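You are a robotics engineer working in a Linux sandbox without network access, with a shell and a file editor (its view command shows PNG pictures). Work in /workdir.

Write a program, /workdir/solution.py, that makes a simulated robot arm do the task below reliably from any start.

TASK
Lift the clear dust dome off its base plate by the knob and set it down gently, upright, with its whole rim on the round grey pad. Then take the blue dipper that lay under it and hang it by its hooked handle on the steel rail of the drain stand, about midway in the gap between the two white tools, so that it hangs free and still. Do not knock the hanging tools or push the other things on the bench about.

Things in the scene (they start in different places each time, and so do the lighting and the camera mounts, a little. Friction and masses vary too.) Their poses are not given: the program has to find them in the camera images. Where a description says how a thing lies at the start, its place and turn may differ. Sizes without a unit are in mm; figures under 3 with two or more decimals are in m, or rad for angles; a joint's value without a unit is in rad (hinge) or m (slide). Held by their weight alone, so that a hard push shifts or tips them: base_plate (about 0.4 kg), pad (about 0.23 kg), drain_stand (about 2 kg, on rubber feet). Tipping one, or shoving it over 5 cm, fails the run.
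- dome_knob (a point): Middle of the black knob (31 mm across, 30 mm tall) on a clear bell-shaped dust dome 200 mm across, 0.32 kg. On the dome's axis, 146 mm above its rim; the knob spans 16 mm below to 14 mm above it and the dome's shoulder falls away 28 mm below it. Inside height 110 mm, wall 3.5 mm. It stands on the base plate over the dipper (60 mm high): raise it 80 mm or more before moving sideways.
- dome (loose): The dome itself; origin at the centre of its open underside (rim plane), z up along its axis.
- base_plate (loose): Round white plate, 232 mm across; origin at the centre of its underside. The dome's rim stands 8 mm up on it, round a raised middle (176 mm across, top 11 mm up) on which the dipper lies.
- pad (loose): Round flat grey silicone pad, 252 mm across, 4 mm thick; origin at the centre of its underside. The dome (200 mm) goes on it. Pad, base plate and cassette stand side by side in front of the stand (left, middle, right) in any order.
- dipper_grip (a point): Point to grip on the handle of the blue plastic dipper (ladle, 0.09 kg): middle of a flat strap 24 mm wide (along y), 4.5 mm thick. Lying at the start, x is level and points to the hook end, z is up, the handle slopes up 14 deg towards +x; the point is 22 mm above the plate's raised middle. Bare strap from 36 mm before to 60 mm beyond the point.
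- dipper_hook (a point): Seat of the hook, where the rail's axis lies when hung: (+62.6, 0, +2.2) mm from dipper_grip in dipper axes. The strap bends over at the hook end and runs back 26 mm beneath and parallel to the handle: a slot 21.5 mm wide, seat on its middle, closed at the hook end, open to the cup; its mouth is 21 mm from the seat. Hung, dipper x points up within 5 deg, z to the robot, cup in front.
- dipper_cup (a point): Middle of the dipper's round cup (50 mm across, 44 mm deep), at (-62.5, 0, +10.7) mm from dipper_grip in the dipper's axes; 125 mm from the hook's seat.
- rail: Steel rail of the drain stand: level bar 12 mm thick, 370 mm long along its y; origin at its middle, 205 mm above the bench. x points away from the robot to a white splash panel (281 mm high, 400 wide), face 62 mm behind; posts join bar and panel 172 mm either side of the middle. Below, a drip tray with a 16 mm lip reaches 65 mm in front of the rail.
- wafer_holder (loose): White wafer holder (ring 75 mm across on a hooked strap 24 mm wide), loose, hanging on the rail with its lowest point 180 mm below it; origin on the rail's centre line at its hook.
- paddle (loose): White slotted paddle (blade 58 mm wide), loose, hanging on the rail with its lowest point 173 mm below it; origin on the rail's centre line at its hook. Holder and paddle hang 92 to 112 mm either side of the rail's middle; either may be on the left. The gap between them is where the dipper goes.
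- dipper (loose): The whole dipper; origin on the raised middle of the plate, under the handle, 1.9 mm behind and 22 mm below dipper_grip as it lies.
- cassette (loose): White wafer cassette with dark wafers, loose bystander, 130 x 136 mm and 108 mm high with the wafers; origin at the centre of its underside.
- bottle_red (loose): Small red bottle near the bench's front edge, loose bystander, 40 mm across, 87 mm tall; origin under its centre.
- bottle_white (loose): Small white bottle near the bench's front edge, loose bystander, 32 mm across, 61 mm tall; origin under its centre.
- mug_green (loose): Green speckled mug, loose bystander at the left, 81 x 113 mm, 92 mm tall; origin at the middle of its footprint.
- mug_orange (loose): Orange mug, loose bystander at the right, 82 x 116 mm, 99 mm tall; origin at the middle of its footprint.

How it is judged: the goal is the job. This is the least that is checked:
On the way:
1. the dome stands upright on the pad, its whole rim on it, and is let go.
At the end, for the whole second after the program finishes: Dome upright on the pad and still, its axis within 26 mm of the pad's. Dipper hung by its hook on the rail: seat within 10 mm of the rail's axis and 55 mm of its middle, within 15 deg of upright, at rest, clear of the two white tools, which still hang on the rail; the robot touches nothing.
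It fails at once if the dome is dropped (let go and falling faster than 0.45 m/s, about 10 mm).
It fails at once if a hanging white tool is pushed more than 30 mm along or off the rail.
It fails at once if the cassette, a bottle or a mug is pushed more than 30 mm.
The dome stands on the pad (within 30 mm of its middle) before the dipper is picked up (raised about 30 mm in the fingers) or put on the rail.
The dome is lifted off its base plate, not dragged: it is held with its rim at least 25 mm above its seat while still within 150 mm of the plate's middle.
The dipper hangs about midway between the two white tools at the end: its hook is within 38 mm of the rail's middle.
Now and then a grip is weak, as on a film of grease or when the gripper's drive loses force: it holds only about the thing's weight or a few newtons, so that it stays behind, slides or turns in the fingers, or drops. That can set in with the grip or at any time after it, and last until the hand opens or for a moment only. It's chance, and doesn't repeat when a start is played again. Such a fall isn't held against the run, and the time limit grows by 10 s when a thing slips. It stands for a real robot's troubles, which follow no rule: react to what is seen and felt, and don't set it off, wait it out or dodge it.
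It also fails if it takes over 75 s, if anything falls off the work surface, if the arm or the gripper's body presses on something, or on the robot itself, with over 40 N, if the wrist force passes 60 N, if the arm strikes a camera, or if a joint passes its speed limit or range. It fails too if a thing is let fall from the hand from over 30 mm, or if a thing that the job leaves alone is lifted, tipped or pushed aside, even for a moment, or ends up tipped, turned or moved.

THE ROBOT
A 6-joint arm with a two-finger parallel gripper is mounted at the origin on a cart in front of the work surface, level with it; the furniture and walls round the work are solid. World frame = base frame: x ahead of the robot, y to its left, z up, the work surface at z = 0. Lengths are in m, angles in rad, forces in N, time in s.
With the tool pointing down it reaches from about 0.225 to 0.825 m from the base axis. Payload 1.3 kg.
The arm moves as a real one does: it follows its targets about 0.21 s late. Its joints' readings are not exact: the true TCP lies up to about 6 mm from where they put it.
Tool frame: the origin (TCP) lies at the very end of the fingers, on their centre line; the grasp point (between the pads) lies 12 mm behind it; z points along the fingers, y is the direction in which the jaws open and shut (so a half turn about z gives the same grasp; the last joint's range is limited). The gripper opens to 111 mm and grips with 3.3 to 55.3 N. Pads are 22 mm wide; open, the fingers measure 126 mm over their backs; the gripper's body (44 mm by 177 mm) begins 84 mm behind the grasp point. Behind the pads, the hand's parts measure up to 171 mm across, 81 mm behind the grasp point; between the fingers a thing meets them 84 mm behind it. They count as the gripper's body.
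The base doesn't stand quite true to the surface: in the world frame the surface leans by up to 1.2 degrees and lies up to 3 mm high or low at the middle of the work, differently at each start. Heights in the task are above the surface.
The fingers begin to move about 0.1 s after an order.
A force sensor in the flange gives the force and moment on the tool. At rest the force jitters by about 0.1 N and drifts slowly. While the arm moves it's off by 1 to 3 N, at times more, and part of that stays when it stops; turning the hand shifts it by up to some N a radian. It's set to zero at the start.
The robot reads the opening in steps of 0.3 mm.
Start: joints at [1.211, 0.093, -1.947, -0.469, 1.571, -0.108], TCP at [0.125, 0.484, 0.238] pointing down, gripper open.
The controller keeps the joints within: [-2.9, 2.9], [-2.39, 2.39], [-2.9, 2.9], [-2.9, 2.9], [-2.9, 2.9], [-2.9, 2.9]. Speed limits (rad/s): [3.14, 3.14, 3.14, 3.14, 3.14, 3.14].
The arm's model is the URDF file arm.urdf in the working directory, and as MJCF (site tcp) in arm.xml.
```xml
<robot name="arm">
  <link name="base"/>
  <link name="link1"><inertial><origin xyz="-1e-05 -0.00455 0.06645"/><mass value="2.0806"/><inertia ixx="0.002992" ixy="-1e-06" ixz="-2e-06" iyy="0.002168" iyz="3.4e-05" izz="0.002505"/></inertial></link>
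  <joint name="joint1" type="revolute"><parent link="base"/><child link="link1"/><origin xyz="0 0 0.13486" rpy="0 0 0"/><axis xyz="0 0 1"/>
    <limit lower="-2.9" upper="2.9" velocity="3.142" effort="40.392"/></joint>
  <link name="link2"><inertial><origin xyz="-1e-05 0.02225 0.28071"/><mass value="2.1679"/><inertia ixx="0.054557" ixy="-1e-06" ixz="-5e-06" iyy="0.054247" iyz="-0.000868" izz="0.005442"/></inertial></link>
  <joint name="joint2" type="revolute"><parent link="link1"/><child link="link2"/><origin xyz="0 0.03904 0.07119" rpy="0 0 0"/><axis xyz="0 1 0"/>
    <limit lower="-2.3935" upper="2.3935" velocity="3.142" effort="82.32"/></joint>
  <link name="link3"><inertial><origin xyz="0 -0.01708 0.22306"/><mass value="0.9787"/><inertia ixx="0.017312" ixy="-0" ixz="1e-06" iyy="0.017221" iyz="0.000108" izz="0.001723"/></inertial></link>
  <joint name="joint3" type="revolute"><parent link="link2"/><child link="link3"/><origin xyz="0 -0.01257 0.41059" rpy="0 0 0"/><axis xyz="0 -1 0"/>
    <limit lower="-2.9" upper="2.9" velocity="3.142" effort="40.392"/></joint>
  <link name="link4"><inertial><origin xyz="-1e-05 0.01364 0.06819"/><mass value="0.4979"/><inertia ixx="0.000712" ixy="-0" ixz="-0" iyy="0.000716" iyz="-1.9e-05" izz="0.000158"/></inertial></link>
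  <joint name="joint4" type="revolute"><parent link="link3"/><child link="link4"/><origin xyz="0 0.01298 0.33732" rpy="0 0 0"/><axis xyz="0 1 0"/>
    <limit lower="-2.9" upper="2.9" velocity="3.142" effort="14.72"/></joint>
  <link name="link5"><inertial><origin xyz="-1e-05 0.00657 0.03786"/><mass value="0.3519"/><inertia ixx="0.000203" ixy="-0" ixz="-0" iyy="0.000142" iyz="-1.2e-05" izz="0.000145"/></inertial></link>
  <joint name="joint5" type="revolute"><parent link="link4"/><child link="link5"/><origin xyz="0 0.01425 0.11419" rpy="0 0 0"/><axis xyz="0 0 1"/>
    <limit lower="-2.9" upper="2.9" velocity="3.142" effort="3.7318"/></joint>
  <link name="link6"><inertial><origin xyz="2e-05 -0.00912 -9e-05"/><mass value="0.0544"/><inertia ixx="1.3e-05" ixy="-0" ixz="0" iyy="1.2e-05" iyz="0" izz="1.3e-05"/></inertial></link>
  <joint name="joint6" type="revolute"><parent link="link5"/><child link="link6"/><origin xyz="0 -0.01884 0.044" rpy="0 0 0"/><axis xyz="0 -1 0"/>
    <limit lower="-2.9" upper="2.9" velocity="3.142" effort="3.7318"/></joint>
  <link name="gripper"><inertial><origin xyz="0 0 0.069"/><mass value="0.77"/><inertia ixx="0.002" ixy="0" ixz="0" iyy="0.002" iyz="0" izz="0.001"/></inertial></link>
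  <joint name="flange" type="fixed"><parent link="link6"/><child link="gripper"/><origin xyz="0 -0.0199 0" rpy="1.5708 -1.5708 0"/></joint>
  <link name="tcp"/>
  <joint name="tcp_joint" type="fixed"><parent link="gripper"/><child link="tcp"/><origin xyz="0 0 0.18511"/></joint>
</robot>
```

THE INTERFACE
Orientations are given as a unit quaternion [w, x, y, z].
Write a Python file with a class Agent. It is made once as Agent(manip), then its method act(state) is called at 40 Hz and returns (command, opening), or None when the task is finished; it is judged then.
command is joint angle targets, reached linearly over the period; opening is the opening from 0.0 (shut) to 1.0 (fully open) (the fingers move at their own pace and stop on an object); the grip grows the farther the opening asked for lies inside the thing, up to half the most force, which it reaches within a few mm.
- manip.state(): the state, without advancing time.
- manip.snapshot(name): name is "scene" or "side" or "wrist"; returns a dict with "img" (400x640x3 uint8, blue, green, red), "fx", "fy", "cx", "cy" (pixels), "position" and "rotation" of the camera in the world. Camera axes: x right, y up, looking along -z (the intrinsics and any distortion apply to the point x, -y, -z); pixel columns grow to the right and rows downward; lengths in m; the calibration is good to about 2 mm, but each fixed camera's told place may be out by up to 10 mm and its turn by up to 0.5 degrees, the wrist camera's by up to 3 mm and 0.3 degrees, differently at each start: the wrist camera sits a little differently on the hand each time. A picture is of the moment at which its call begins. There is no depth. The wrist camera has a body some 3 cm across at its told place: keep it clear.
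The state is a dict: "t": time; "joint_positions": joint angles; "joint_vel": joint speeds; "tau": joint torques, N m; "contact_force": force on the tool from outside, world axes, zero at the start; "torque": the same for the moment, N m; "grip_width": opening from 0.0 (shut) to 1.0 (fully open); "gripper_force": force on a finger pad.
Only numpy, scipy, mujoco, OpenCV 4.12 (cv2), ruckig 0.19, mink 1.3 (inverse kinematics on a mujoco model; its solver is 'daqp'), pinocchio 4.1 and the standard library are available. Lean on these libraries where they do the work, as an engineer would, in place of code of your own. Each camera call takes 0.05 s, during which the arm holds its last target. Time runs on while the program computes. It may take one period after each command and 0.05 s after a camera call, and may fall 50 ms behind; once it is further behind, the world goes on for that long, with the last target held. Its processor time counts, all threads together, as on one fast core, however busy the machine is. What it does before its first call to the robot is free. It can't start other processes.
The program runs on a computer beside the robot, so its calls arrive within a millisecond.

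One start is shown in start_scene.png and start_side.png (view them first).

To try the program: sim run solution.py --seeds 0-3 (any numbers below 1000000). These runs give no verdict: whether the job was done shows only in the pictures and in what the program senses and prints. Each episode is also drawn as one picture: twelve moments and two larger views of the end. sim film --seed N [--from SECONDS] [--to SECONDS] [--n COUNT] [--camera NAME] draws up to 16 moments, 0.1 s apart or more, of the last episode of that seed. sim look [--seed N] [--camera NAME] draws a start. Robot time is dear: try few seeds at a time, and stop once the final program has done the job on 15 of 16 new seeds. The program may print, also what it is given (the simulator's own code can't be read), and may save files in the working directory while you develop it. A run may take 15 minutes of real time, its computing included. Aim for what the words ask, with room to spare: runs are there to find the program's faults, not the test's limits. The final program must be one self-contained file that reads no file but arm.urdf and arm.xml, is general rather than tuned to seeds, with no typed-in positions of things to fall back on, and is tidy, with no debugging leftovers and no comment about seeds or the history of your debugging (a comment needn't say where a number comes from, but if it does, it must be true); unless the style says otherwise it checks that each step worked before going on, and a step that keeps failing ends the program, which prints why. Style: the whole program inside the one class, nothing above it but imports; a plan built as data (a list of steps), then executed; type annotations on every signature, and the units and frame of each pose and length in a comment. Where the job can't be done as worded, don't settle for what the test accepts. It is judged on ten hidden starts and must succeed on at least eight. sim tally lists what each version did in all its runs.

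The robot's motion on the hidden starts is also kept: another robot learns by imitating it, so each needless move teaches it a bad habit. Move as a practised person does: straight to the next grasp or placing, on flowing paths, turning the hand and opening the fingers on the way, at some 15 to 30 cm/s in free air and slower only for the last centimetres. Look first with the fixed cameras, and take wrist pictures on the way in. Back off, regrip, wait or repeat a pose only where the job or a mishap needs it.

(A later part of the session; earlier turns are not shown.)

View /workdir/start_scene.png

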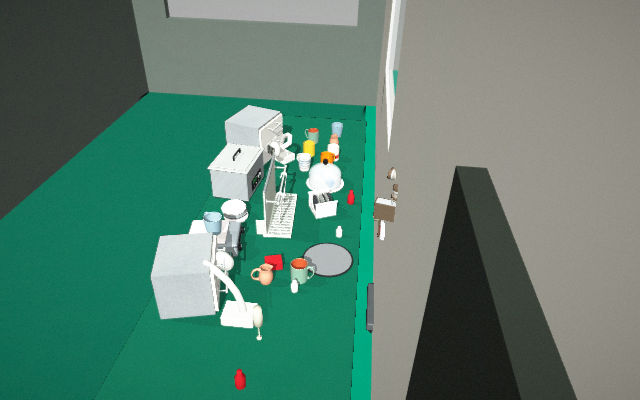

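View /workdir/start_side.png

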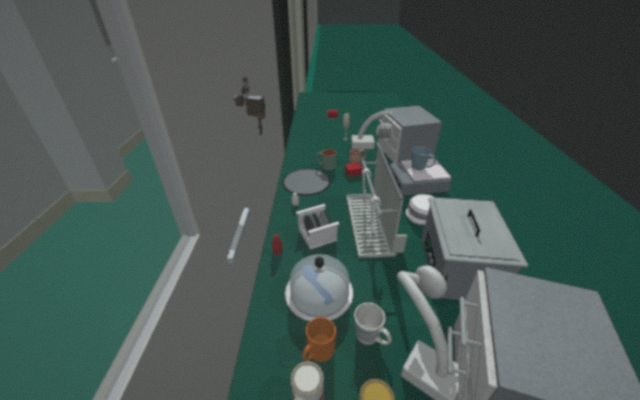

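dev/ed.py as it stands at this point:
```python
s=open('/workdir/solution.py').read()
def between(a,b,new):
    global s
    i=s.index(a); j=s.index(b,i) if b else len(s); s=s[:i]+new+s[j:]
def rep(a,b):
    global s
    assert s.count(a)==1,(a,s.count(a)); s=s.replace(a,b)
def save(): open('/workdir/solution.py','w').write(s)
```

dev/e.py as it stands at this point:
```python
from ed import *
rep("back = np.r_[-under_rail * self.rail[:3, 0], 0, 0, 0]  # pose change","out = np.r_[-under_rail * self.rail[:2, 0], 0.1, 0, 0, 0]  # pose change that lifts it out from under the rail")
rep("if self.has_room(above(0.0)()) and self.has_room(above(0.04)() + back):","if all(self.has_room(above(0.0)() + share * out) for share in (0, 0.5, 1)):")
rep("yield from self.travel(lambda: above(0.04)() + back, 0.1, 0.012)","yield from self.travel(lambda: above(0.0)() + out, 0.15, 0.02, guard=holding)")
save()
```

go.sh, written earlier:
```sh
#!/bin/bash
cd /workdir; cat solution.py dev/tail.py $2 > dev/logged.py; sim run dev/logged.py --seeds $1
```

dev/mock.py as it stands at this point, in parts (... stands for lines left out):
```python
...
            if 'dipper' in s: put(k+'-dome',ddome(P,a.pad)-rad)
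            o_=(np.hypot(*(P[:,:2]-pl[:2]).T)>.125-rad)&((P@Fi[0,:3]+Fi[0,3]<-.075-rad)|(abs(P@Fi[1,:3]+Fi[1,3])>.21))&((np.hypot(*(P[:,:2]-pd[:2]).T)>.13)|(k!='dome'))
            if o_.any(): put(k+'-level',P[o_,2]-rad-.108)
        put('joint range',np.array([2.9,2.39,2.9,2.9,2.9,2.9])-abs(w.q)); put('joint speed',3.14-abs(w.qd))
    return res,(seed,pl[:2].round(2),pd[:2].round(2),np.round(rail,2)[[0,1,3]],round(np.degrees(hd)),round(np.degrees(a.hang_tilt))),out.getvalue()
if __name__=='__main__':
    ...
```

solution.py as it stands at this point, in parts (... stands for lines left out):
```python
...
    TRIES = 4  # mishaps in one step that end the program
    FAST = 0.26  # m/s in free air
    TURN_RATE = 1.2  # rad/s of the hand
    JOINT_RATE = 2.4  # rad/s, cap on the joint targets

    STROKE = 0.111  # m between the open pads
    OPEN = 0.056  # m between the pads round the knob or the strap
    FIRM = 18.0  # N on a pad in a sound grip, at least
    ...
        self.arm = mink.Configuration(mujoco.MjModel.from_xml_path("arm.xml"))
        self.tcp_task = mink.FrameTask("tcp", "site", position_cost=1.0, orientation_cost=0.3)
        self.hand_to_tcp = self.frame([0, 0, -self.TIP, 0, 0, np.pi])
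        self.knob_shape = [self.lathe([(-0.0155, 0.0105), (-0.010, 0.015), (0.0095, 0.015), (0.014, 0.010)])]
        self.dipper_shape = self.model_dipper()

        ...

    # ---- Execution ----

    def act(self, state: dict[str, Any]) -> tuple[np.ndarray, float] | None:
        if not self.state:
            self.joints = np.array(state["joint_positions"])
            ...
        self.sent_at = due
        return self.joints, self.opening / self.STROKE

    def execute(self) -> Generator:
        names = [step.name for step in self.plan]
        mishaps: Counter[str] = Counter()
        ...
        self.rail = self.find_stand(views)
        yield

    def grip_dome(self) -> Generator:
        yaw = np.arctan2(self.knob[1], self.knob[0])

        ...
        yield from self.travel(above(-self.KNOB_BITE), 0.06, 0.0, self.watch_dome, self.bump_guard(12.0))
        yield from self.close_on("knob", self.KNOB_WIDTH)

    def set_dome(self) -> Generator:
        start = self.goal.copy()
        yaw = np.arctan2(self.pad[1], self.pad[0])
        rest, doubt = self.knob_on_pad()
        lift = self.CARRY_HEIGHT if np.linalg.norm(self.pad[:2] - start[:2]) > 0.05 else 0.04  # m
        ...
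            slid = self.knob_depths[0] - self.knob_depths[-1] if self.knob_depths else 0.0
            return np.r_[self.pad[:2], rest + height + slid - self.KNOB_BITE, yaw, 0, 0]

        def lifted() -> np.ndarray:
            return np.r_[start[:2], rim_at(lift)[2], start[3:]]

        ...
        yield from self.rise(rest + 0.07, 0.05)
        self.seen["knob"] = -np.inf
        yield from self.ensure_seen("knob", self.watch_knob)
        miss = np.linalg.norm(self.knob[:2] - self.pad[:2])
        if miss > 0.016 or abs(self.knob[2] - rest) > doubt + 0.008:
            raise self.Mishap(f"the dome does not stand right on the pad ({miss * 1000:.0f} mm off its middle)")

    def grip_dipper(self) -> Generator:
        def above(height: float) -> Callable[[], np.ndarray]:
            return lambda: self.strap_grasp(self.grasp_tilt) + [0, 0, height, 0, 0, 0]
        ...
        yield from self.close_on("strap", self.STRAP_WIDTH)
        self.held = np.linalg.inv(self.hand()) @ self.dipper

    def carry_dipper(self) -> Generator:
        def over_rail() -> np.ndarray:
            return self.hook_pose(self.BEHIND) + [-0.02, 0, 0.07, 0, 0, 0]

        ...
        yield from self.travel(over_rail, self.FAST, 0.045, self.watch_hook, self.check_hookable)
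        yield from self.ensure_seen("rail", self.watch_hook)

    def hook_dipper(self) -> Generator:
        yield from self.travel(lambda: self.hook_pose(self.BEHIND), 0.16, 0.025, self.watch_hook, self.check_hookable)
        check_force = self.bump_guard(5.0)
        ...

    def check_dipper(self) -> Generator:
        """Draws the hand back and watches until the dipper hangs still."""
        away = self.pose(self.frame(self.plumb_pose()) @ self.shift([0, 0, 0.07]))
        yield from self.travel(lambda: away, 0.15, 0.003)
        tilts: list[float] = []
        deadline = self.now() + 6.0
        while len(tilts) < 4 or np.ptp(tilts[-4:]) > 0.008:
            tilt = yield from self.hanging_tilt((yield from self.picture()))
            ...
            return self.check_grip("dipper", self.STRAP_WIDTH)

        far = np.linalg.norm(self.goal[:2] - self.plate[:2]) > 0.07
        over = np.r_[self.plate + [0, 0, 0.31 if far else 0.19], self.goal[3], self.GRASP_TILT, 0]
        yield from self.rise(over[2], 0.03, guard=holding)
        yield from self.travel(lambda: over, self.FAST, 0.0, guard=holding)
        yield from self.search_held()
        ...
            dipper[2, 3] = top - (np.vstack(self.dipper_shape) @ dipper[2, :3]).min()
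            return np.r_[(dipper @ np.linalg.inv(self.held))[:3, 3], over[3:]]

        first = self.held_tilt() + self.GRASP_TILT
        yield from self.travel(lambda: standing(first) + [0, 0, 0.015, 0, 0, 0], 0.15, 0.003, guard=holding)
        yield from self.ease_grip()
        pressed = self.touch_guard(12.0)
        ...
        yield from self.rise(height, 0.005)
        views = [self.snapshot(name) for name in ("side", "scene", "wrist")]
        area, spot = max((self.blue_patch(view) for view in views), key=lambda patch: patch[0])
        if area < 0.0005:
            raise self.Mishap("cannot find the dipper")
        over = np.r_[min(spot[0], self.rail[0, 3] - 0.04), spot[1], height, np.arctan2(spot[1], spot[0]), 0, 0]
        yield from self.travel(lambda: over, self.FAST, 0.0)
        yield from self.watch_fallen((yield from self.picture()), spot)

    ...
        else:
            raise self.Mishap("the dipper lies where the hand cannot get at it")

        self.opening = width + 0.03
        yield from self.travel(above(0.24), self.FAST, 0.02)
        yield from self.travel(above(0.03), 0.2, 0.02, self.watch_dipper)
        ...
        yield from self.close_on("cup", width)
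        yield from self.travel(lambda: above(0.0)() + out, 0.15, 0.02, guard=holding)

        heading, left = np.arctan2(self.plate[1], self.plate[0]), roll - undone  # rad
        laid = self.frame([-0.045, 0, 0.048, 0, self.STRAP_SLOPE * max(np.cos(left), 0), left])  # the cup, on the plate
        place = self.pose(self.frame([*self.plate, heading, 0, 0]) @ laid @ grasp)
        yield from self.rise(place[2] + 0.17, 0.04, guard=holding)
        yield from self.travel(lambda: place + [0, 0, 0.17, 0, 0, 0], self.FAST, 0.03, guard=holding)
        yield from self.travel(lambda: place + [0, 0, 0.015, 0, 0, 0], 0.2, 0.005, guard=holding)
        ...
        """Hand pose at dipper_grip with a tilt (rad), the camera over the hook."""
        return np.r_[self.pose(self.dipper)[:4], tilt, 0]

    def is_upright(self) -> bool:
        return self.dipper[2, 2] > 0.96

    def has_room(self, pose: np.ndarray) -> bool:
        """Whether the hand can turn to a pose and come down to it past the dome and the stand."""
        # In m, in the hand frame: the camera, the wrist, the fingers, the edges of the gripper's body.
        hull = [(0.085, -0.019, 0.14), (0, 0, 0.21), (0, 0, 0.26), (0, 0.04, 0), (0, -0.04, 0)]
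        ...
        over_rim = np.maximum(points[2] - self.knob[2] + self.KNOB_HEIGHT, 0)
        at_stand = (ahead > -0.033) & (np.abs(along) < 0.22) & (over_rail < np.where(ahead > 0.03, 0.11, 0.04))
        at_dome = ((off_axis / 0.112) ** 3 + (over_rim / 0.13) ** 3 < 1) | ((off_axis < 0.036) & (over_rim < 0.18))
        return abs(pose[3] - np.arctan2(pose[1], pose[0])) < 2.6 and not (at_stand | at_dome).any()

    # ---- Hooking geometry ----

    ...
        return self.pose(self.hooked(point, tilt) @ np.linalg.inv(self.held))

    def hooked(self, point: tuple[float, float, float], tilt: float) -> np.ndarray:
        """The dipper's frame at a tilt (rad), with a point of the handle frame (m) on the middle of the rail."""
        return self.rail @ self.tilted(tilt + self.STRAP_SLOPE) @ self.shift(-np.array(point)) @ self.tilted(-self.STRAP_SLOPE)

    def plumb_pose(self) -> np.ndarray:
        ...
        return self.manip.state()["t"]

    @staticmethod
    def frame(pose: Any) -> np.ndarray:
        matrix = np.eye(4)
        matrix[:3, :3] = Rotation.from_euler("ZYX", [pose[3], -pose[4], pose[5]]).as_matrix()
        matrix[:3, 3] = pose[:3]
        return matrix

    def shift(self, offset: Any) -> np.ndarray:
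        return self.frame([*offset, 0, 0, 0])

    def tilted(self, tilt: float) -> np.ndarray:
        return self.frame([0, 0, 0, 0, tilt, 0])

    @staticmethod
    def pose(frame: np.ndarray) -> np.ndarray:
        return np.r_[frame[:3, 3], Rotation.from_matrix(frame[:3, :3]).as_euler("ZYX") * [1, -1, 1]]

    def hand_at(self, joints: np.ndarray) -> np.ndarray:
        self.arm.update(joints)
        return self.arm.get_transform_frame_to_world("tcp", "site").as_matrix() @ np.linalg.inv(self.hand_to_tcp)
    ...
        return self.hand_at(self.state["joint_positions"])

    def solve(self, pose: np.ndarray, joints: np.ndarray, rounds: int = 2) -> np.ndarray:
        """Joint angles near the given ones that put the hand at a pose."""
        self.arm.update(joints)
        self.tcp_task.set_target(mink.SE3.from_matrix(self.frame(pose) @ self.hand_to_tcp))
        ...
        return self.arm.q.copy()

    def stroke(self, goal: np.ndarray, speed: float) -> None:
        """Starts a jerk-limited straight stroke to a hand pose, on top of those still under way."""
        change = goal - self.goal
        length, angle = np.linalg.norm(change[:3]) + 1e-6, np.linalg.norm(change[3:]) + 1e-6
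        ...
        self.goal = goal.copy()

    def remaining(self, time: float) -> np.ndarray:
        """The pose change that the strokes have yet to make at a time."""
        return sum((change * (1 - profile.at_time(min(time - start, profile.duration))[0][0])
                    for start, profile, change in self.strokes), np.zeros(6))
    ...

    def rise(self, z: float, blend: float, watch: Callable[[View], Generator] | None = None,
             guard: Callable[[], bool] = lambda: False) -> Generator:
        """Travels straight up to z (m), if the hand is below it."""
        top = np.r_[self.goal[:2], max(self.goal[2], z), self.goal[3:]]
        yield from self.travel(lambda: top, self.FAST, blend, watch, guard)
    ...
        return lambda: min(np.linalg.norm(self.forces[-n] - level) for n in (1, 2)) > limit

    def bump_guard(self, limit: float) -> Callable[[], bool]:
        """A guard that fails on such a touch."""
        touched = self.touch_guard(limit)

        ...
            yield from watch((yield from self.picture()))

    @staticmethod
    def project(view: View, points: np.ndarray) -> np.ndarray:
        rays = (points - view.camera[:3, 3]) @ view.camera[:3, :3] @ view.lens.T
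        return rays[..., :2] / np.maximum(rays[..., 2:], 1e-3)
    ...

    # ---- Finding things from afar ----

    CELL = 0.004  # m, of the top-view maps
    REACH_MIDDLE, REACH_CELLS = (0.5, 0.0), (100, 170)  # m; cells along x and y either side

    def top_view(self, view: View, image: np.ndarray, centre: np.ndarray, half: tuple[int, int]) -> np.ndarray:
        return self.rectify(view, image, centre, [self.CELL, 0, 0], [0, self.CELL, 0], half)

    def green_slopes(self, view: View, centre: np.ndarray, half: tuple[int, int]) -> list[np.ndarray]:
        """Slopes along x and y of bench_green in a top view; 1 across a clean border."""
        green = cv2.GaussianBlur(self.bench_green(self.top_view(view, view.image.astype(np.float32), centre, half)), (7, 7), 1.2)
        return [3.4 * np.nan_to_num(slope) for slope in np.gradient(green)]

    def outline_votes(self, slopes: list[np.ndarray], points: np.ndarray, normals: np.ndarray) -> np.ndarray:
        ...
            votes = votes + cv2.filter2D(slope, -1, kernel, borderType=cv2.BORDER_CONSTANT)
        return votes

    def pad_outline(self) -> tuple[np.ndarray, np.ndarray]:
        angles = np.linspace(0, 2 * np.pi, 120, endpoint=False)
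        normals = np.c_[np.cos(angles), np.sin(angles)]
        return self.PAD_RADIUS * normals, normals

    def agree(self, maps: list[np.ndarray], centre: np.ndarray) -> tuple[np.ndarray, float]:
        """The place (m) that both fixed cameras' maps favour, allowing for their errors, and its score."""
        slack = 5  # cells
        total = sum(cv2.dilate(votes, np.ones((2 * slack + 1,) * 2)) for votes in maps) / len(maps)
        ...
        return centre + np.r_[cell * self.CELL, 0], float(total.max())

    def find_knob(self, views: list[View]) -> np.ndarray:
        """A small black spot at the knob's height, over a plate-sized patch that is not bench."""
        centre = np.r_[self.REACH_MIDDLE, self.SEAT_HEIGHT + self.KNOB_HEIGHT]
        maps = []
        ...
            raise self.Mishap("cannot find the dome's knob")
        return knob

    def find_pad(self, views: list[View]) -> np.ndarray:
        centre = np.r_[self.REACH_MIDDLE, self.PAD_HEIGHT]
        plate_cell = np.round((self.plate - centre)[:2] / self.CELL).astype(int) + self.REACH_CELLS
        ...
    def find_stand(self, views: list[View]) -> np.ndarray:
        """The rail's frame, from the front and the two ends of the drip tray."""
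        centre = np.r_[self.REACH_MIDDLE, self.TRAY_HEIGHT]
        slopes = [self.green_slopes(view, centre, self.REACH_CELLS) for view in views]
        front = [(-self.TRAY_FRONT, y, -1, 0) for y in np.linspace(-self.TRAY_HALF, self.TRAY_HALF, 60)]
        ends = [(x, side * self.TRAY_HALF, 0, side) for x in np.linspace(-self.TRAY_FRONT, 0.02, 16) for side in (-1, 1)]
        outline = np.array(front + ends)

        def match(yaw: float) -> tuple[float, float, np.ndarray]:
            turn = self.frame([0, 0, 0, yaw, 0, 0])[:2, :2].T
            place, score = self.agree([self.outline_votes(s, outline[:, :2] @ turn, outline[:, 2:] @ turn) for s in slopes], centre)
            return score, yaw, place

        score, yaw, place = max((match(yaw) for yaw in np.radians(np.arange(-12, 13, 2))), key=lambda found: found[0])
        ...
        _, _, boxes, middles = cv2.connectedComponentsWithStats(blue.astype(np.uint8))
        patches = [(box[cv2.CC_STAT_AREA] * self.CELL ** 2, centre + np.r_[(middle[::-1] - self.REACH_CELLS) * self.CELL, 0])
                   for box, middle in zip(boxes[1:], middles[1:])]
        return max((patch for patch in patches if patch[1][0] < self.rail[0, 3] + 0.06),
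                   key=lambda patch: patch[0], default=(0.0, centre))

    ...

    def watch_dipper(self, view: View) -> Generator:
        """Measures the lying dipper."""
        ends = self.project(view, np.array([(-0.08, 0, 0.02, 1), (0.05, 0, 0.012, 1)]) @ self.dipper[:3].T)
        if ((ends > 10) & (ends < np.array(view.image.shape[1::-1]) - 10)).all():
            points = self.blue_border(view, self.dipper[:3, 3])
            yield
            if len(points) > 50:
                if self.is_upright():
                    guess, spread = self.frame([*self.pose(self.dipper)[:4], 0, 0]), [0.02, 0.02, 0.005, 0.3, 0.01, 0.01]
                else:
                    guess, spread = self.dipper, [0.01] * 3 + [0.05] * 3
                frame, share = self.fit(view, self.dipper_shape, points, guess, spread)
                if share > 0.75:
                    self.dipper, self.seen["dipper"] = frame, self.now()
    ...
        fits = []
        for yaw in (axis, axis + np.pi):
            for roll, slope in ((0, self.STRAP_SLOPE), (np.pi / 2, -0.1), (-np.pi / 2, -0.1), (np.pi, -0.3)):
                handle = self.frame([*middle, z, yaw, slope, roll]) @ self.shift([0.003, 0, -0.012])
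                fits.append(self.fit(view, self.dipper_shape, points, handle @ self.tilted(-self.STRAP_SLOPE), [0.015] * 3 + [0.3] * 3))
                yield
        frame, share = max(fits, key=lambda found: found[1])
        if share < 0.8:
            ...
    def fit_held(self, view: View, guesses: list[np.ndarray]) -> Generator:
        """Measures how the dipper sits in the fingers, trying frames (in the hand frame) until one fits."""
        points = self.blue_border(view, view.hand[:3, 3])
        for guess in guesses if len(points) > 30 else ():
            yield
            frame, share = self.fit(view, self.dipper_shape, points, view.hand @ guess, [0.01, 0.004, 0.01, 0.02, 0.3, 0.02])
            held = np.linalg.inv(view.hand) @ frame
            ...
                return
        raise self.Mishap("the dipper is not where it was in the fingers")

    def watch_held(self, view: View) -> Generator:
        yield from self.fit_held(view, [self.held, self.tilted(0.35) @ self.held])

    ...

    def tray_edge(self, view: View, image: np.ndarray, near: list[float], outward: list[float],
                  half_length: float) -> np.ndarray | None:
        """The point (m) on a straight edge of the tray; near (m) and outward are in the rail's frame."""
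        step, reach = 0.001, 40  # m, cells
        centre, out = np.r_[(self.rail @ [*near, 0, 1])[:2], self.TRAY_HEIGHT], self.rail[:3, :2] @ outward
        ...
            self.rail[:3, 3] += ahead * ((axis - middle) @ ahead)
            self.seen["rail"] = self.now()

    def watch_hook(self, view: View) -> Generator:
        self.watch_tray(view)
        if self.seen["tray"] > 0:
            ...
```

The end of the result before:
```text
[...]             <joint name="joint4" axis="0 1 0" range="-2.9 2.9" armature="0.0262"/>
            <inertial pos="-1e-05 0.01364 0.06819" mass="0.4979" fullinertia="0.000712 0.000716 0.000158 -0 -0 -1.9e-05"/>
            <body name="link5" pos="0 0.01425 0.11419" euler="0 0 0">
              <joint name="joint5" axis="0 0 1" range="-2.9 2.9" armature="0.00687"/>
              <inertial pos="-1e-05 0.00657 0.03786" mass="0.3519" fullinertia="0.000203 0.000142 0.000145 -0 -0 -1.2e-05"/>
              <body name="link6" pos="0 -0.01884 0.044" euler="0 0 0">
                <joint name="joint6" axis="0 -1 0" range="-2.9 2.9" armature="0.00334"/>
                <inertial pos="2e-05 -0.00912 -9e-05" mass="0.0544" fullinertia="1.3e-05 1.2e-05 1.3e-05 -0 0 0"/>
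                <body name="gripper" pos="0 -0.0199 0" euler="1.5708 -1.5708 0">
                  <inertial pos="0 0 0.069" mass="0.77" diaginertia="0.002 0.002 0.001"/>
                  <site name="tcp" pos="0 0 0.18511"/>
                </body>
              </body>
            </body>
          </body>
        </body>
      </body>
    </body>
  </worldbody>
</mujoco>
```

```bash
cd /workdir/dev; python3 - <<'E'
s=open('mock.py').read()
s=s.replace("        put('joint range'","        S=G['arm'][0]; put('window',np.hypot(np.maximum(S[:,0]-.15,0),np.maximum(S[:,1]+.3,0))-.015)\n        put('joint range'")
open('mock.py','w').write(s)
E
cat > e.py <<'E'
from ed import *
rep('''        """Whether the hand can turn to a pose and come down to it past the dome and the stand."""''',
'''        """Whether the hand can turn to a pose and come down to it past the dome, the stand and the wall."""''')
rep('''        return abs(pose[3] - np.arctan2(pose[1], pose[0])) < 2.6 and not (at_stand | at_dome).any()
''','''        twist = pose[3] - np.arctan2(pose[1], pose[0])  # rad, about what joint 6 has to turn
        swing = np.arctan2(points[1, 1], points[0, 1])  # rad, the wrist's bearing
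        return abs(twist) < 2.6 and abs(swing) < self.SECTOR and not (at_stand | at_dome).any()
''')
rep("    JOINT_RATE = 2.4  # rad/s, cap on the joint targets\n","    JOINT_RATE = 2.4  # rad/s, cap on the joint targets\n    SECTOR = 0.85  # rad either side of straight ahead in which the forearm is clear of the wall beside it\n")
between("        heading, left = np.arctan2(self.plate[1]","        yield from self.rise(place[2] + 0.17",'''        left = roll - undone  # rad
        laid = self.frame([-0.045, 0, 0.048, 0, self.STRAP_SLOPE * max(np.cos(left), 0), left])  # the cup on the plate
        headings = np.arctan2(self.plate[1], self.plate[0]) + np.array([0, 0.4, -0.4, 0.8, -0.8, 1.2, -1.2])
        places = (self.pose(self.frame([*self.plate, heading, 0, 0]) @ laid @ grasp) for heading in headings)
        place = next(filter(self.has_room, places), None)
        if place is None:
            raise self.Mishap("there is no room to turn the dipper upright")
''')
save()
# choose the place before moving
import ed
s=ed.s
i=s.index("        left = roll - undone  # rad"); j=s.index("        yield from self.rise(place[2] + 0.17")
blk=s[i:j]; s=s[:i].rstrip('\n')+'\n'+s[j:]
k=s.index("        self.opening = width + 0.03"); s=s[:k]+blk+'\n'+s[k:]
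ed.s=s; save()
E
python3 e.py; sed -n '/def fetch_by_cup/,/Grasping geometry/p' ../solution.py; OMP_NUM_THREADS=1 python3 mock.py 200
```

```text
    def fetch_by_cup(self) -> Generator:
        """Takes the dipper by its cup and lays it on the plate, rolled as far upright as the grasp allows."""
        def cup() -> np.ndarray:
            return self.dipper @ self.tilted(self.STRAP_SLOPE) @ self.shift(self.CUP)

        def above(height: float) -> Callable[[], np.ndarray]:
            return lambda: self.pose(cup() @ grasp) + [0, 0, height, 0, 0, 0]

        def holding() -> bool:
            return self.check_grip("dipper", width)

        roll = self.pose(cup())[5]  # rad
        ahead = (np.linalg.inv(self.rail) @ self.dipper)[0]
        under_rail = max((np.vstack(self.dipper_shape) @ ahead[:3]).max() + ahead[3] + 0.025, 0)  # m, with a margin
        out = np.r_[-under_rail * self.rail[:2, 0], 0.1, 0, 0, 0]  # pose change that lifts it out from under the rail
        # The hand's yaw and tilt (rad) to the handle, the width (m) gripped, the roll (rad) that the grasp can undo.
        options = [(-np.sign(roll) * np.pi / 2, -min(abs(roll) / 2, 0.49), self.CUP_DEPTH, np.clip(roll, -1.45, 1.45))]
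        options += [(side * np.pi / 2, 0, self.CUP_DEPTH, 0) for side in (1, -1)]
        options += [(0, tilt, self.CUP_WIDTH, 0) for tilt in (0.2, 0.35, 0.5)]
        for yaw, tilt, width, undone in options:
            grasp = self.frame([0, 0, 0, 0, 0, -roll]) @ self.frame([0, 0, 0, yaw, tilt, 0]) @ self.shift([0, 0, 0.005])
            if all(self.has_room(above(0.0)() + share * out) for share in (0, 0.5, 1)):
                break
        else:
            raise self.Mishap("the dipper lies where the hand cannot get at it")

        left = roll - undone  # rad
        laid = self.frame([-0.045, 0, 0.048, 0, self.STRAP_SLOPE * max(np.cos(left), 0), left])  # the cup on the plate
        headings = np.arctan2(self.plate[1], self.plate[0]) + np.array([0, 0.4, -0.4, 0.8, -0.8, 1.2, -1.2])
        places = (self.pose(self.frame([*self.plate, heading, 0, 0]) @ laid @ grasp) for heading in headings)
        place = next(filter(self.has_room, places), None)
        if place is None:
            raise self.Mishap("there is no room to turn the dipper upright")

        self.opening = width + 0.03
        yield from self.travel(above(0.24), self.FAST, 0.02)
        yield from self.travel(above(0.03), 0.2, 0.02, self.watch_dipper)
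        yield from self.travel(above(0.0), 0.05, 0.0, guard=self.bump_guard(6.0))
        yield from self.close_on("cup", width)
        yield from self.travel(lambda: above(0.0)() + out, 0.15, 0.02, guard=holding)
        yield from self.rise(place[2] + 0.17, 0.04, guard=holding)
        yield from self.travel(lambda: place + [0, 0, 0.17, 0, 0, 0], self.FAST, 0.03, guard=holding)
        yield from self.travel(lambda: place + [0, 0, 0.015, 0, 0, 0], 0.2, 0.005, guard=holding)
        yield from self.travel(lambda: place - [0, 0, 0.004, 0, 0, 0], 0.03, 0.0, guard=self.touch_guard(4.0))
        self.halt(at_hand=True)
        yield from self.let_go()

    # ---- Grasping geometry ----
[]
arm-dome       [0.017 0.018 0.023] let dipper hang 73 [ 0.38 -0.4 ] [0.4  0.06] [ 0.68 -0.05 -0.06] 43 44
arm-lamp       [0.019 0.071 0.134] carry dipper 199 [ 0.56 -0.39] [0.41 0.43] [0.67 0.12 0.1 ] -25 46
arm-level      [0.042 0.042 0.042] check dipper 138 [0.45 0.42] [ 0.38 -0.32] [0.67 0.08 0.06] -92 46
arm-stand      [0.077 0.092 0.094] carry dipper 191 [0.57 0.36] [ 0.5  -0.25] [0.68 0.02 0.07] -76 46
body-dome      [0.08 0.08 0.08] grip dipper 154 [0.54 0.3 ] [0.37 0.07] [ 0.71 -0.07 -0.02] 48 46
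body-lamp      [0.029 0.043 0.115] carry dipper 176 [ 0.56 -0.36] [ 0.44 -0.01] [ 0.67  0.04 -0.07] -84 38
body-level     [0.074 0.074 0.074] carry dipper 80 [0.43 0.01] [0.43 0.32] [ 0.66  0.09 -0.05] 16 46
body-stand     [0.017 0.02  0.02 ] check dipper 152 [ 0.41 -0.28] [0.4  0.03] [ 0.65 -0.02 -0.05] 26 36
cam-dome       [0.044 0.088 0.147] carry dipper 120 [ 0.49 -0.  ] [0.48 0.28] [ 0.7  -0.12 -0.06] 93 46
cam-lamp       [-0.004  0.03   0.1  ] grip dipper 199 [ 0.56 -0.39] [0.41 0.43] [0.67 0.12 0.1 ] -25 46
cam-level      [0.015 0.015 0.015] carry dipper 40 [ 0.47 -0.05] [0.49 0.37] [0.7  0.05 0.11] -76 46
cam-stand      [0.039 0.062 0.079] grip dipper 36 [0.51 0.31] [ 0.48 -0.4 ] [ 0.66 -0.03  0.09] -49 46
dipper-dome    [0.037 0.044 0.074] hook dipper 102 [0.55 0.23] [ 0.49 -0.12] [ 0.71 -0.09  0.02] 47 44
dipper-lamp    [0.067 0.101 0.166] carry dipper 199 [ 0.56 -0.39] [0.41 0.43] [0.67 0.12 0.1 ] -25 46
dipper-level   [-0.009 -0.009 -0.005] hook dipper 102 [0.55 0.23] [ 0.49 -0.12] [ 0.71 -0.09  0.02] 47 44
dipper-stand   [0.039 0.041 0.042] carry dipper 106 [0.57 0.23] [ 0.43 -0.12] [ 0.67 -0.12  0.03] 42 40
dome-lamp      [0.038 0.058 0.097] set dome on pad 129 [ 0.57 -0.42] [ 0.39 -0.1 ] [ 0.65 -0.01  0.09] 80 40
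dome-level     [0.026 0.026 0.026] set dome on pad 103 [0.38 0.06] [ 0.44 -0.24] [0.65 0.11 0.04] -18 46
dome-stand     [0.006 0.031 0.058] set dome on pad 61 [ 0.46 -0.43] [0.57 0.42] [0.67 0.07 0.04] -60 46
fingers-dome   [0.014 0.014 0.014] grip dipper 64 [ 0.42 -0.41] [0.38 0.  ] [ 0.65 -0.   -0.11] -4 38
fingers-lamp   [0.09  0.114 0.167] grip dipper 129 [ 0.57 -0.42] [ 0.39 -0.1 ] [ 0.65 -0.01  0.09] 80 40
fingers-level  [0.026 0.026 0.026] set dome on pad 93 [ 0.4  -0.36] [0.53 0.34] [ 0.69 -0.05 -0.08] -22 46
fingers-stand  [0.013 0.013 0.013] hook dipper 196 [0.39 0.22] [ 0.37 -0.36] [ 0.65 -0.12 -0.1 ] 45 46
joint range    [0.364 0.448 0.472] carry dipper 47 [ 0.38 -0.  ] [0.39 0.37] [ 0.7   0.1  -0.07] 88 46
joint speed    [0.912 1.002 1.125] carry dipper 105 [ 0.42 -0.06] [0.47 0.3 ] [0.66 0.01 0.06] -1 46
window         [0.055 0.06  0.081] grip dome 73 [ 0.38 -0.4 ] [0.4  0.06] [ 0.68 -0.05 -0.06] 43 44
```

```bash
cd /workdir; awk 'length>120{print NR": "length": "$0}' solution.py; python3 -m pyflakes solution.py 2>&1 | head; python3 - <<'E'
import ast,re
s=open('solution.py').read(); t=ast.parse(s)
for n in ast.walk(t):
    if isinstance(n,ast.FunctionDef):
        if n.returns is None or any(a.annotation is None for a in n.args.args if a.arg!='self'): print('unannotated',n.name)
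        if not ast.get_docstring(n): print('nodoc',n.name,[a.arg for a in n.args.args])
        if len(re.findall(r'\b'+n.name+r'\b',s))<2: print('unused',n.name)
for c in set(re.findall(r'\b[A-Z][A-Z_]{2,}\b',s)):
    if len(re.findall(r'\b'+c+r'\b',s))<2: print('once',c)
E
```

```text
364: 123:         lying = self.frame([*self.plate[:2], self.plate[2] + self.LYING_HEIGHT, over[3], 0, 0]) @ self.shift([-slid, 0, 0])
481: 127:         return self.rail @ self.tilted(tilt + self.STRAP_SLOPE) @ self.shift(-np.array(point)) @ self.tilted(-self.STRAP_SLOPE)
520: 122:                 spine = np.vstack([low + (end - low) * along for end in (elbow, wrist, low + half_axle, low - half_axle)])
740: 129:         green = cv2.GaussianBlur(self.bench_green(self.top_view(view, view.image.astype(np.float32), centre, half)), (7, 7), 1.2)
791: 125:         maps = [self.outline_votes(self.green_slopes(view, centre, self.REACH_CELLS), *self.pad_outline()) for view in views]
804: 121:         ends = [(x, side * self.TRAY_HALF, 0, side) for x in np.linspace(-self.TRAY_FRONT, 0.02, 16) for side in (-1, 1)]
809: 132:             place, score = self.agree([self.outline_votes(s, outline[:, :2] @ turn, outline[:, 2:] @ turn) for s in slopes], centre)
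858: 125:         patches = [(box[cv2.CC_STAT_AREA] * self.CELL ** 2, centre + np.r_[(middle[::-1] - self.REACH_CELLS) * self.CELL, 0])
921: 125:                     place = view.camera[:3, 3] + ray * view.lens[0, 0] * 0.0163 * np.sqrt(np.pi * np.linalg.norm(ray) / area)
995: 121:                     guess, spread = self.frame([*self.pose(self.dipper)[:4], 0, 0]), [0.02, 0.02, 0.005, 0.3, 0.01, 0.01]
1016: 136:                 fits.append(self.fit(view, self.dipper_shape, points, handle @ self.tilted(-self.STRAP_SLOPE), [0.015] * 3 + [0.3] * 3))
1028: 125:             frame, share = self.fit(view, self.dipper_shape, points, view.hand @ guess, [0.01, 0.004, 0.01, 0.02, 0.3, 0.02])
1041: 132:         anywhere = [self.tilted(tilt + self.STRAP_SLOPE) @ self.shift([-slide, self.held[1, 3], 0]) @ self.tilted(-self.STRAP_SLOPE)
1085: 128:         strip = np.log(8 + self.rectify(view, view.image.astype(np.float32), middle, 0.002 * along, step * across, (32, reach)))
1112: 122:         x, y, z, _ = np.linalg.inv(self.rail) @ frame @ self.tilted(self.STRAP_SLOPE) @ [*self.SEAT, 1]  # m, rail's frame
nodoc __init__ ['self', 'manip']
unused __init__
nodoc act ['self', 'state']
unused act
nodoc execute ['self']
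nodoc grip_dome ['self']
nodoc set_dome ['self']
nodoc grip_dipper ['self']
nodoc carry_dipper ['self']
nodoc hook_dipper ['self']
nodoc is_upright ['self']
nodoc now ['self']
nodoc frame ['pose']
nodoc shift ['self', 'offset']
nodoc tilted ['self', 'tilt']
nodoc pose ['frame']
nodoc hand_at ['self', 'joints']
nodoc pause ['self', 'seconds']
nodoc snapshot ['self', 'name']
nodoc project ['view', 'points']
nodoc top_view ['self', 'view', 'image', 'centre', 'half']
nodoc pad_outline ['self']
nodoc find_pad ['self', 'views']
nodoc watch_held ['self', 'view']
nodoc watch_hook ['self', 'view']
nodoc above ['height']
nodoc lifted []
nodoc holding []
nodoc landed []
nodoc above ['height']
nodoc over_rail []
nodoc guard []
nodoc holding []
nodoc cup []
nodoc above ['height']
nodoc holding []
nodoc guard []
nodoc match ['yaw']
nodoc moved ['strays']
nodoc misfit ['strays']
once CC_STAT_AREA
once MORPH_CLOSE
once WARP_INVERSE_MAP
once RETR_EXTERNAL
once RETR_LIST
once MORPH_ELLIPSE
once TCP
once BORDER_CONSTANT
```

```bash
cd /workdir/dev; cp ../solution.py pre_tidy.py; cat > e.py <<'E'
import ed
from ed import rep, between, save
ed.s=ed.s.replace("self.tilted(self.STRAP_SLOPE)","self.to_handle").replace("self.tilted(-self.STRAP_SLOPE)","self.from_handle")
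rep("        self.knob_shape = [","        self.to_handle, self.from_handle = self.tilted(self.STRAP_SLOPE), self.tilted(-self.STRAP_SLOPE)\n        self.knob_shape = [")
rep("        self.knob_shape = [","        # Corner points in m: of the knob round its middle, of the dipper's parts in its frame.\n        self.knob_shape = [")
rep('''    CELL = 0.004  # m, of the top-view maps
    REACH_MIDDLE, REACH_CELLS = (0.5, 0.0), (100, 170)  # m; cells along x and y either side

''','')
rep('''    STROKE = 0.111''','''    CELL = 0.004  # m, of the top-view maps
    REACH_MIDDLE, REACH_CELLS = (0.5, 0.0), (100, 170)  # the area searched: m; cells either side along x and y

    STROKE = 0.111''')
def doc(sig,text): rep(sig+"\n",sig+"\n"+" "*(len(sig.split('\n')[-1])-len(sig.split('\n')[-1].lstrip())+4)+'"""'+text+'"""\n')
doc("    def act(self, state: dict[str, Any]) -> tuple[np.ndarray, float] | None:","Advances the plan by one period; returns joint targets (rad) and the opening (0 to 1).")
doc("    def execute(self) -> Generator:","Runs the plan's steps in turn, mending after a mishap, until it is done or a step keeps failing.")
doc("    def grip_dome(self) -> Generator:","Comes down on the knob, measuring it on the way, and grips it.")
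doc("    def set_dome(self) -> Generator:","Lifts the dome, carries it over the pad and lowers it until the wrist feels it land.")
doc("    def grip_dipper(self) -> Generator:","Comes down on the strap, measuring the dipper on the way, and grips it.")
doc("    def carry_dipper(self) -> Generator:","Lifts the dipper and turns it nearly upright on the way to the rail.")
doc("    def hook_dipper(self) -> Generator:","Brings the hook's lip over the rail and slides the slot down on to it.")
doc("    def is_upright(self) -> bool:","Whether the loose dipper lies the right way up, as at the start.")
doc("    def frame(pose: Any) -> np.ndarray:","The frame of a pose (m, rad).")
doc("    def shift(self, offset: Any) -> np.ndarray:","The frame moved by an offset (m).")
doc("    def tilted(self, tilt: float) -> np.ndarray:","The frame turned by a tilt (rad).")
doc("    def pose(frame: np.ndarray) -> np.ndarray:","The pose (m, rad) of a frame.")
doc("    def hand_at(self, joints: np.ndarray) -> np.ndarray:","The hand's frame at joint angles (rad).")
doc("    def project(view: View, points: np.ndarray) -> np.ndarray:","The pixels at which a view shows points (m).")
doc("    def top_view(self, view: View, image: np.ndarray, centre: np.ndarray, half: tuple[int, int]) -> np.ndarray:","An image laid on the level plane through centre (m), half cells either side along x and y.")
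doc("    def pad_outline(self) -> tuple[np.ndarray, np.ndarray]:","Points (m, from the pad's middle) round its rim, and their outward normals.")
doc("    def find_pad(self, views: list[View]) -> np.ndarray:","The middle (m) of the pad-sized disc that is not the plate.")
doc("    def watch_held(self, view: View) -> Generator:","Measures the held dipper, which may have drooped a little since the last picture.")
doc("    def watch_hook(self, view: View) -> Generator:","Measures the rail and the held dipper.")
rep('''        """A small black spot at the knob's height, over a plate-sized patch that is not bench."""''','''        """The middle (m) of a small black spot at the knob's height, over a plate-sized patch that is not bench."""''')
rep('''        """Slopes along x and y of bench_green in a top view; 1 across a clean border."""
        green = cv2.GaussianBlur(self.bench_green(self.top_view(view, view.image.astype(np.float32), centre, half)), (7, 7), 1.2)
        return [3.4 * np.nan_to_num(slope) for slope in np.gradient(green)]''','''        """Slopes along x and y of bench_green in the top view round centre (m); 1 across a clean border."""
        green = self.bench_green(self.top_view(view, view.image.astype(np.float32), centre, half))
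        return [3.4 * np.nan_to_num(slope) for slope in np.gradient(cv2.GaussianBlur(green, (7, 7), 1.2))]''')
rep('''        """The place (m) that both fixed cameras' maps favour, allowing for their errors, and its score."""''','''        """The place (m) that both fixed cameras' maps round centre (m) favour, despite their errors, and its score."""''')
rep('''        def above(height: float) -> Callable[[], np.ndarray]:
            return lambda: np.r_[self.knob''','''        def above(height: float) -> Callable[[], np.ndarray]:
            """Aims the hand a height (m) over the knob's middle."""
            return lambda: np.r_[self.knob''')
rep('''        def above(height: float) -> Callable[[], np.ndarray]:
            return lambda: self.strap''','''        def above(height: float) -> Callable[[], np.ndarray]:
            """Aims the hand a height (m) over the grasp."""
            return lambda: self.strap''')
rep('''        def above(height: float) -> Callable[[], np.ndarray]:
            return lambda: self.pose(cup''','''        def above(height: float) -> Callable[[], np.ndarray]:
            """Aims the hand a height (m) over the grasp."""
            return lambda: self.pose(cup''')
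doc("        def cup() -> np.ndarray:","The handle frame, moved to the cup's middle.")
doc("        def lifted() -> np.ndarray:","Hand pose straight over the start, at carrying height.")
doc("        def over_rail() -> np.ndarray:","Hand pose with the hook 7 cm over and 2 cm short of where it starts down behind the rail.")
rep("        start = self.goal.copy()\n","        start = self.goal.copy()  # hand pose\n")
rep("        miss = np.linalg.norm(self.knob[:2] - self.pad[:2])\n","        miss = np.linalg.norm(self.knob[:2] - self.pad[:2])  # m\n")
rep("self.shift([0, 0, 0.07]))\n","self.shift([0, 0, 0.07]))  # hand pose\n")
rep("        tilts: list[float] = []\n","        tilts: list[float] = []  # rad\n")
rep("self.goal[3], self.GRASP_TILT, 0]\n","self.goal[3], self.GRASP_TILT, 0]  # hand pose\n")
rep('''        lying = self.frame([*self.plate[:2], self.plate[2] + self.LYING_HEIGHT, over[3], 0, 0]) @ self.shift([-slid, 0, 0])
''','''        lying = self.frame([*self.plate, over[3], 0, 0]) @ self.shift([-slid, 0, self.LYING_HEIGHT])  # dipper's frame
''')
rep("        first = self.held_tilt() + self.GRASP_TILT\n","        first = self.held_tilt() + self.GRASP_TILT  # rad\n")
rep('''        over = np.r_[min(spot[0], self.rail[0, 3] - 0.04), spot[1], height, np.arctan2(spot[1], spot[0]), 0, 0]
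        yield from self.travel(lambda: over, self.FAST, 0.0)''','''        x, y = min(spot[0], self.rail[0, 3] - 0.04), spot[1]  # m, short of the stand's panel
        yield from self.travel(lambda: np.r_[x, y, height, np.arctan2(y, x), 0, 0], self.FAST, 0.0)''')
rep("        if area < 0.0005:\n","        if area < 0.0005:  # m^2\n")
rep('''        """The dipper's frame at a tilt (rad), with a point of the handle frame (m) on the middle of the rail."""
        return self.rail @ self.tilted(tilt + self.STRAP_SLOPE) @''','''        """The dipper's frame at a tilt (rad), with a point of the handle frame (m) on the middle of the rail."""
        return self.rail @ self.tilted(tilt) @ self.to_handle @''')
rep('''                spine = np.vstack([low + (end - low) * along for end in (elbow, wrist, low + half_axle, low - half_axle)])
''','''                ends = (elbow, wrist, low + half_axle, low - half_axle)
                spine = np.vstack([low + (end - low) * along for end in ends])  # m, points inside the links
''')
rep('''        maps = [self.outline_votes(self.green_slopes(view, centre, self.REACH_CELLS), *self.pad_outline()) for view in views]
''','''        slopes = [self.green_slopes(view, centre, self.REACH_CELLS) for view in views]
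        maps = [self.outline_votes(s, *self.pad_outline()) for s in slopes]
''')
rep('''        front = [(-self.TRAY_FRONT, y''','''        # In the rail's frame: points (m) on the tray's edge, and their outward normals.
        front = [(-self.TRAY_FRONT, y''')
rep("(x, side * self.TRAY_HALF, 0, side) for x in np.linspace(-self.TRAY_FRONT, 0.02, 16) for side in (-1, 1)]","(x, y * self.TRAY_HALF, 0, y) for x in np.linspace(-self.TRAY_FRONT, 0.02, 16) for y in (-1, 1)]")
rep('''            turn = self.frame([0, 0, 0, yaw, 0, 0])[:2, :2].T
            place, score = self.agree([self.outline_votes(s, outline[:, :2] @ turn, outline[:, 2:] @ turn) for s in slopes], centre)
''','''            """The best score for the tray at a yaw (rad), that yaw, and the place (m)."""
            turn = self.frame([0, 0, 0, yaw, 0, 0])[:2, :2].T
            maps = [self.outline_votes(s, outline[:, :2] @ turn, outline[:, 2:] @ turn) for s in slopes]
            place, score = self.agree(maps, centre)
''')
between("        patches = [(box[cv2.CC_STAT_AREA]","        return max((patch for",'''        offsets = np.c_[middles[:, ::-1] - self.REACH_CELLS, np.zeros(len(middles))] * self.CELL  # m, from centre
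        patches = zip(boxes[1:, cv2.CC_STAT_AREA] * self.CELL ** 2, centre + offsets[1:])
''')
rep('''                    place = view.camera[:3, 3] + ray * view.lens[0, 0] * 0.0163 * np.sqrt(np.pi * np.linalg.norm(ray) / area)
''','''                    depth = view.lens[0, 0] * 0.0163 * np.sqrt(np.pi * np.linalg.norm(ray) / area)  # m, told by size
                    place = view.camera[:3, 3] + ray * depth
''')
rep('''                if self.is_upright():
                    guess, spread = self.frame([*self.pose(self.dipper)[:4], 0, 0]), [0.02, 0.02, 0.005, 0.3, 0.01, 0.01]
                else:
                    guess, spread = self.dipper, [0.01] * 3 + [0.05] * 3
''','''                guess, spread = self.dipper, [0.01] * 3 + [0.05] * 3  # m, rad
                if self.is_upright():
                    guess, spread = self.frame([*self.pose(guess)[:4], 0, 0]), [0.02, 0.02, 0.005, 0.3, 0.01, 0.01]
''')
rep('''                handle = self.frame([*middle, z, yaw, slope, roll]) @ self.shift([0.003, 0, -0.012])
                fits.append(self.fit(view, self.dipper_shape, points, handle @ self.from_handle, [0.015] * 3 + [0.3] * 3))
''','''                guess = self.frame([*middle, z, yaw, slope, roll]) @ self.shift([0.003, 0, -0.012]) @ self.from_handle
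                fits.append(self.fit(view, self.dipper_shape, points, guess, [0.015] * 3 + [0.3] * 3))
''')
rep('''        for guess in guesses if len(points) > 30 else ():
''','''        spread = [0.01, 0.004, 0.01, 0.02, 0.3, 0.02]  # m, rad
        for guess in guesses if len(points) > 30 else ():
''')
rep("view.hand @ guess, [0.01, 0.004, 0.01, 0.02, 0.3, 0.02])","view.hand @ guess, spread)")
rep('''        anywhere = [self.tilted(tilt + self.STRAP_SLOPE) @ self.shift([-slide, self.held[1, 3], 0]) @ self.from_handle
                    for slide in (0.01, 0.04) for tilt in np.arange(0.1, 2.7, 0.5)]''','''        anywhere = [self.tilted(tilt) @ self.shift([-slide, self.held[1, 3], 0]) @ self.from_handle
                    for slide in (0.01, 0.04) for tilt in np.arange(0.35, 2.9, 0.5)]  # m, rad''')
rep('''        strip = np.log(8 + self.rectify(view, view.image.astype(np.float32), middle, 0.002 * along, step * across, (32, reach)))
''','''        image = view.image.astype(np.float32)
        strip = np.log(8 + self.rectify(view, image, middle, 0.002 * along, step * across, (32, reach)))
''')
rep('''        """The point (m) on a straight edge of the tray; near (m) and outward are in the rail's frame."""''','''        """A point (m) on the tray's edge, from half_length (m) either side of near (m; like outward, rail's frame)."""''')
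rep('''        """Whether the hand can turn to a pose and come''','''        """Whether the hand can turn to a pose (m, rad) and come''')
rep('''        """Joint angles near the given ones that put''','''        """Joint angles (rad) near the given ones that put''')
rep('''        """Starts a jerk-limited straight stroke to a hand pose, on top''','''        """Starts a jerk-limited straight stroke to a hand pose at a speed (m/s), on top''')
rep('''        """The pose change that the strokes have yet to make at a time."""''','''        """The pose change (m, rad) that the strokes have yet to make at a time (s)."""''')
rep('''        """Travels straight up to z (m), if the hand is below it."""''','''        """Travels straight up to within blend (m) of z (m), if the hand is below it."""''')
rep('''        """A guard that fails on such a touch."""''','''        """A guard that fails on such a touch (N)."""''')
rep("        ends = self.project(view, np.array([(-0.08, 0, 0.02, 1), (0.05, 0, 0.012, 1)]) @ self.dipper[:3].T)\n","        tips = np.array([(-0.08, 0, 0.02, 1), (0.05, 0, 0.012, 1)])  # m, in the dipper's frame: cup and hook\n        ends = self.project(view, tips @ self.dipper[:3].T)\n")
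save()
E
python3 e.py; cd ..; awk 'length>120{print NR": "length": "$0}' solution.py; python3 -c "
import ast;ast.parse(open('solution.py').read())"; cd dev; inj(){ (cat inj_drop.py; echo "STEP='$2';DELAY=$3;DUR=$4;W=$5") > inj.py; ./go.sh $1 dev/inj.py; }; inj 4 "carry dipper" 2.0 0.35 0.03; cd ..; sim tally | tail -2
```

```text
seed 4: ran (52.38 s, 0.13 s of it while the program computed)
  peaks (forces smoothed over 0.04 s; joint_speed as a share of its limit): {'wrist_N': 6.03, 'joint_speed': 0.73}
  printed:
    log 092643_64387
    17.1 s, carry dipper: the dipper is not where it was in the fingers
    Done after 51.1 s.
    survey@0.0 grip dome@0.3 set dome on pad@5.9 check dome@10.6 grip dipper@11.0 carry dipper@14.6 grip dipper@41.2 carry dipper@43.9 hook dipper@46.7 let dipper hang@48.3 check dipper@49.6
seed 4 drawn, picture: /workdir/pics/film_44_4.png
1 run
version 18, dev/logged.py: 1 runs, on seeds 4; peak wrist force 6 N, highest fall 132 mm, largest shift of a thing to be left alone 3 mm
The program as it stands hasn't run.
```

View /workdir/pics/film_44_4.png

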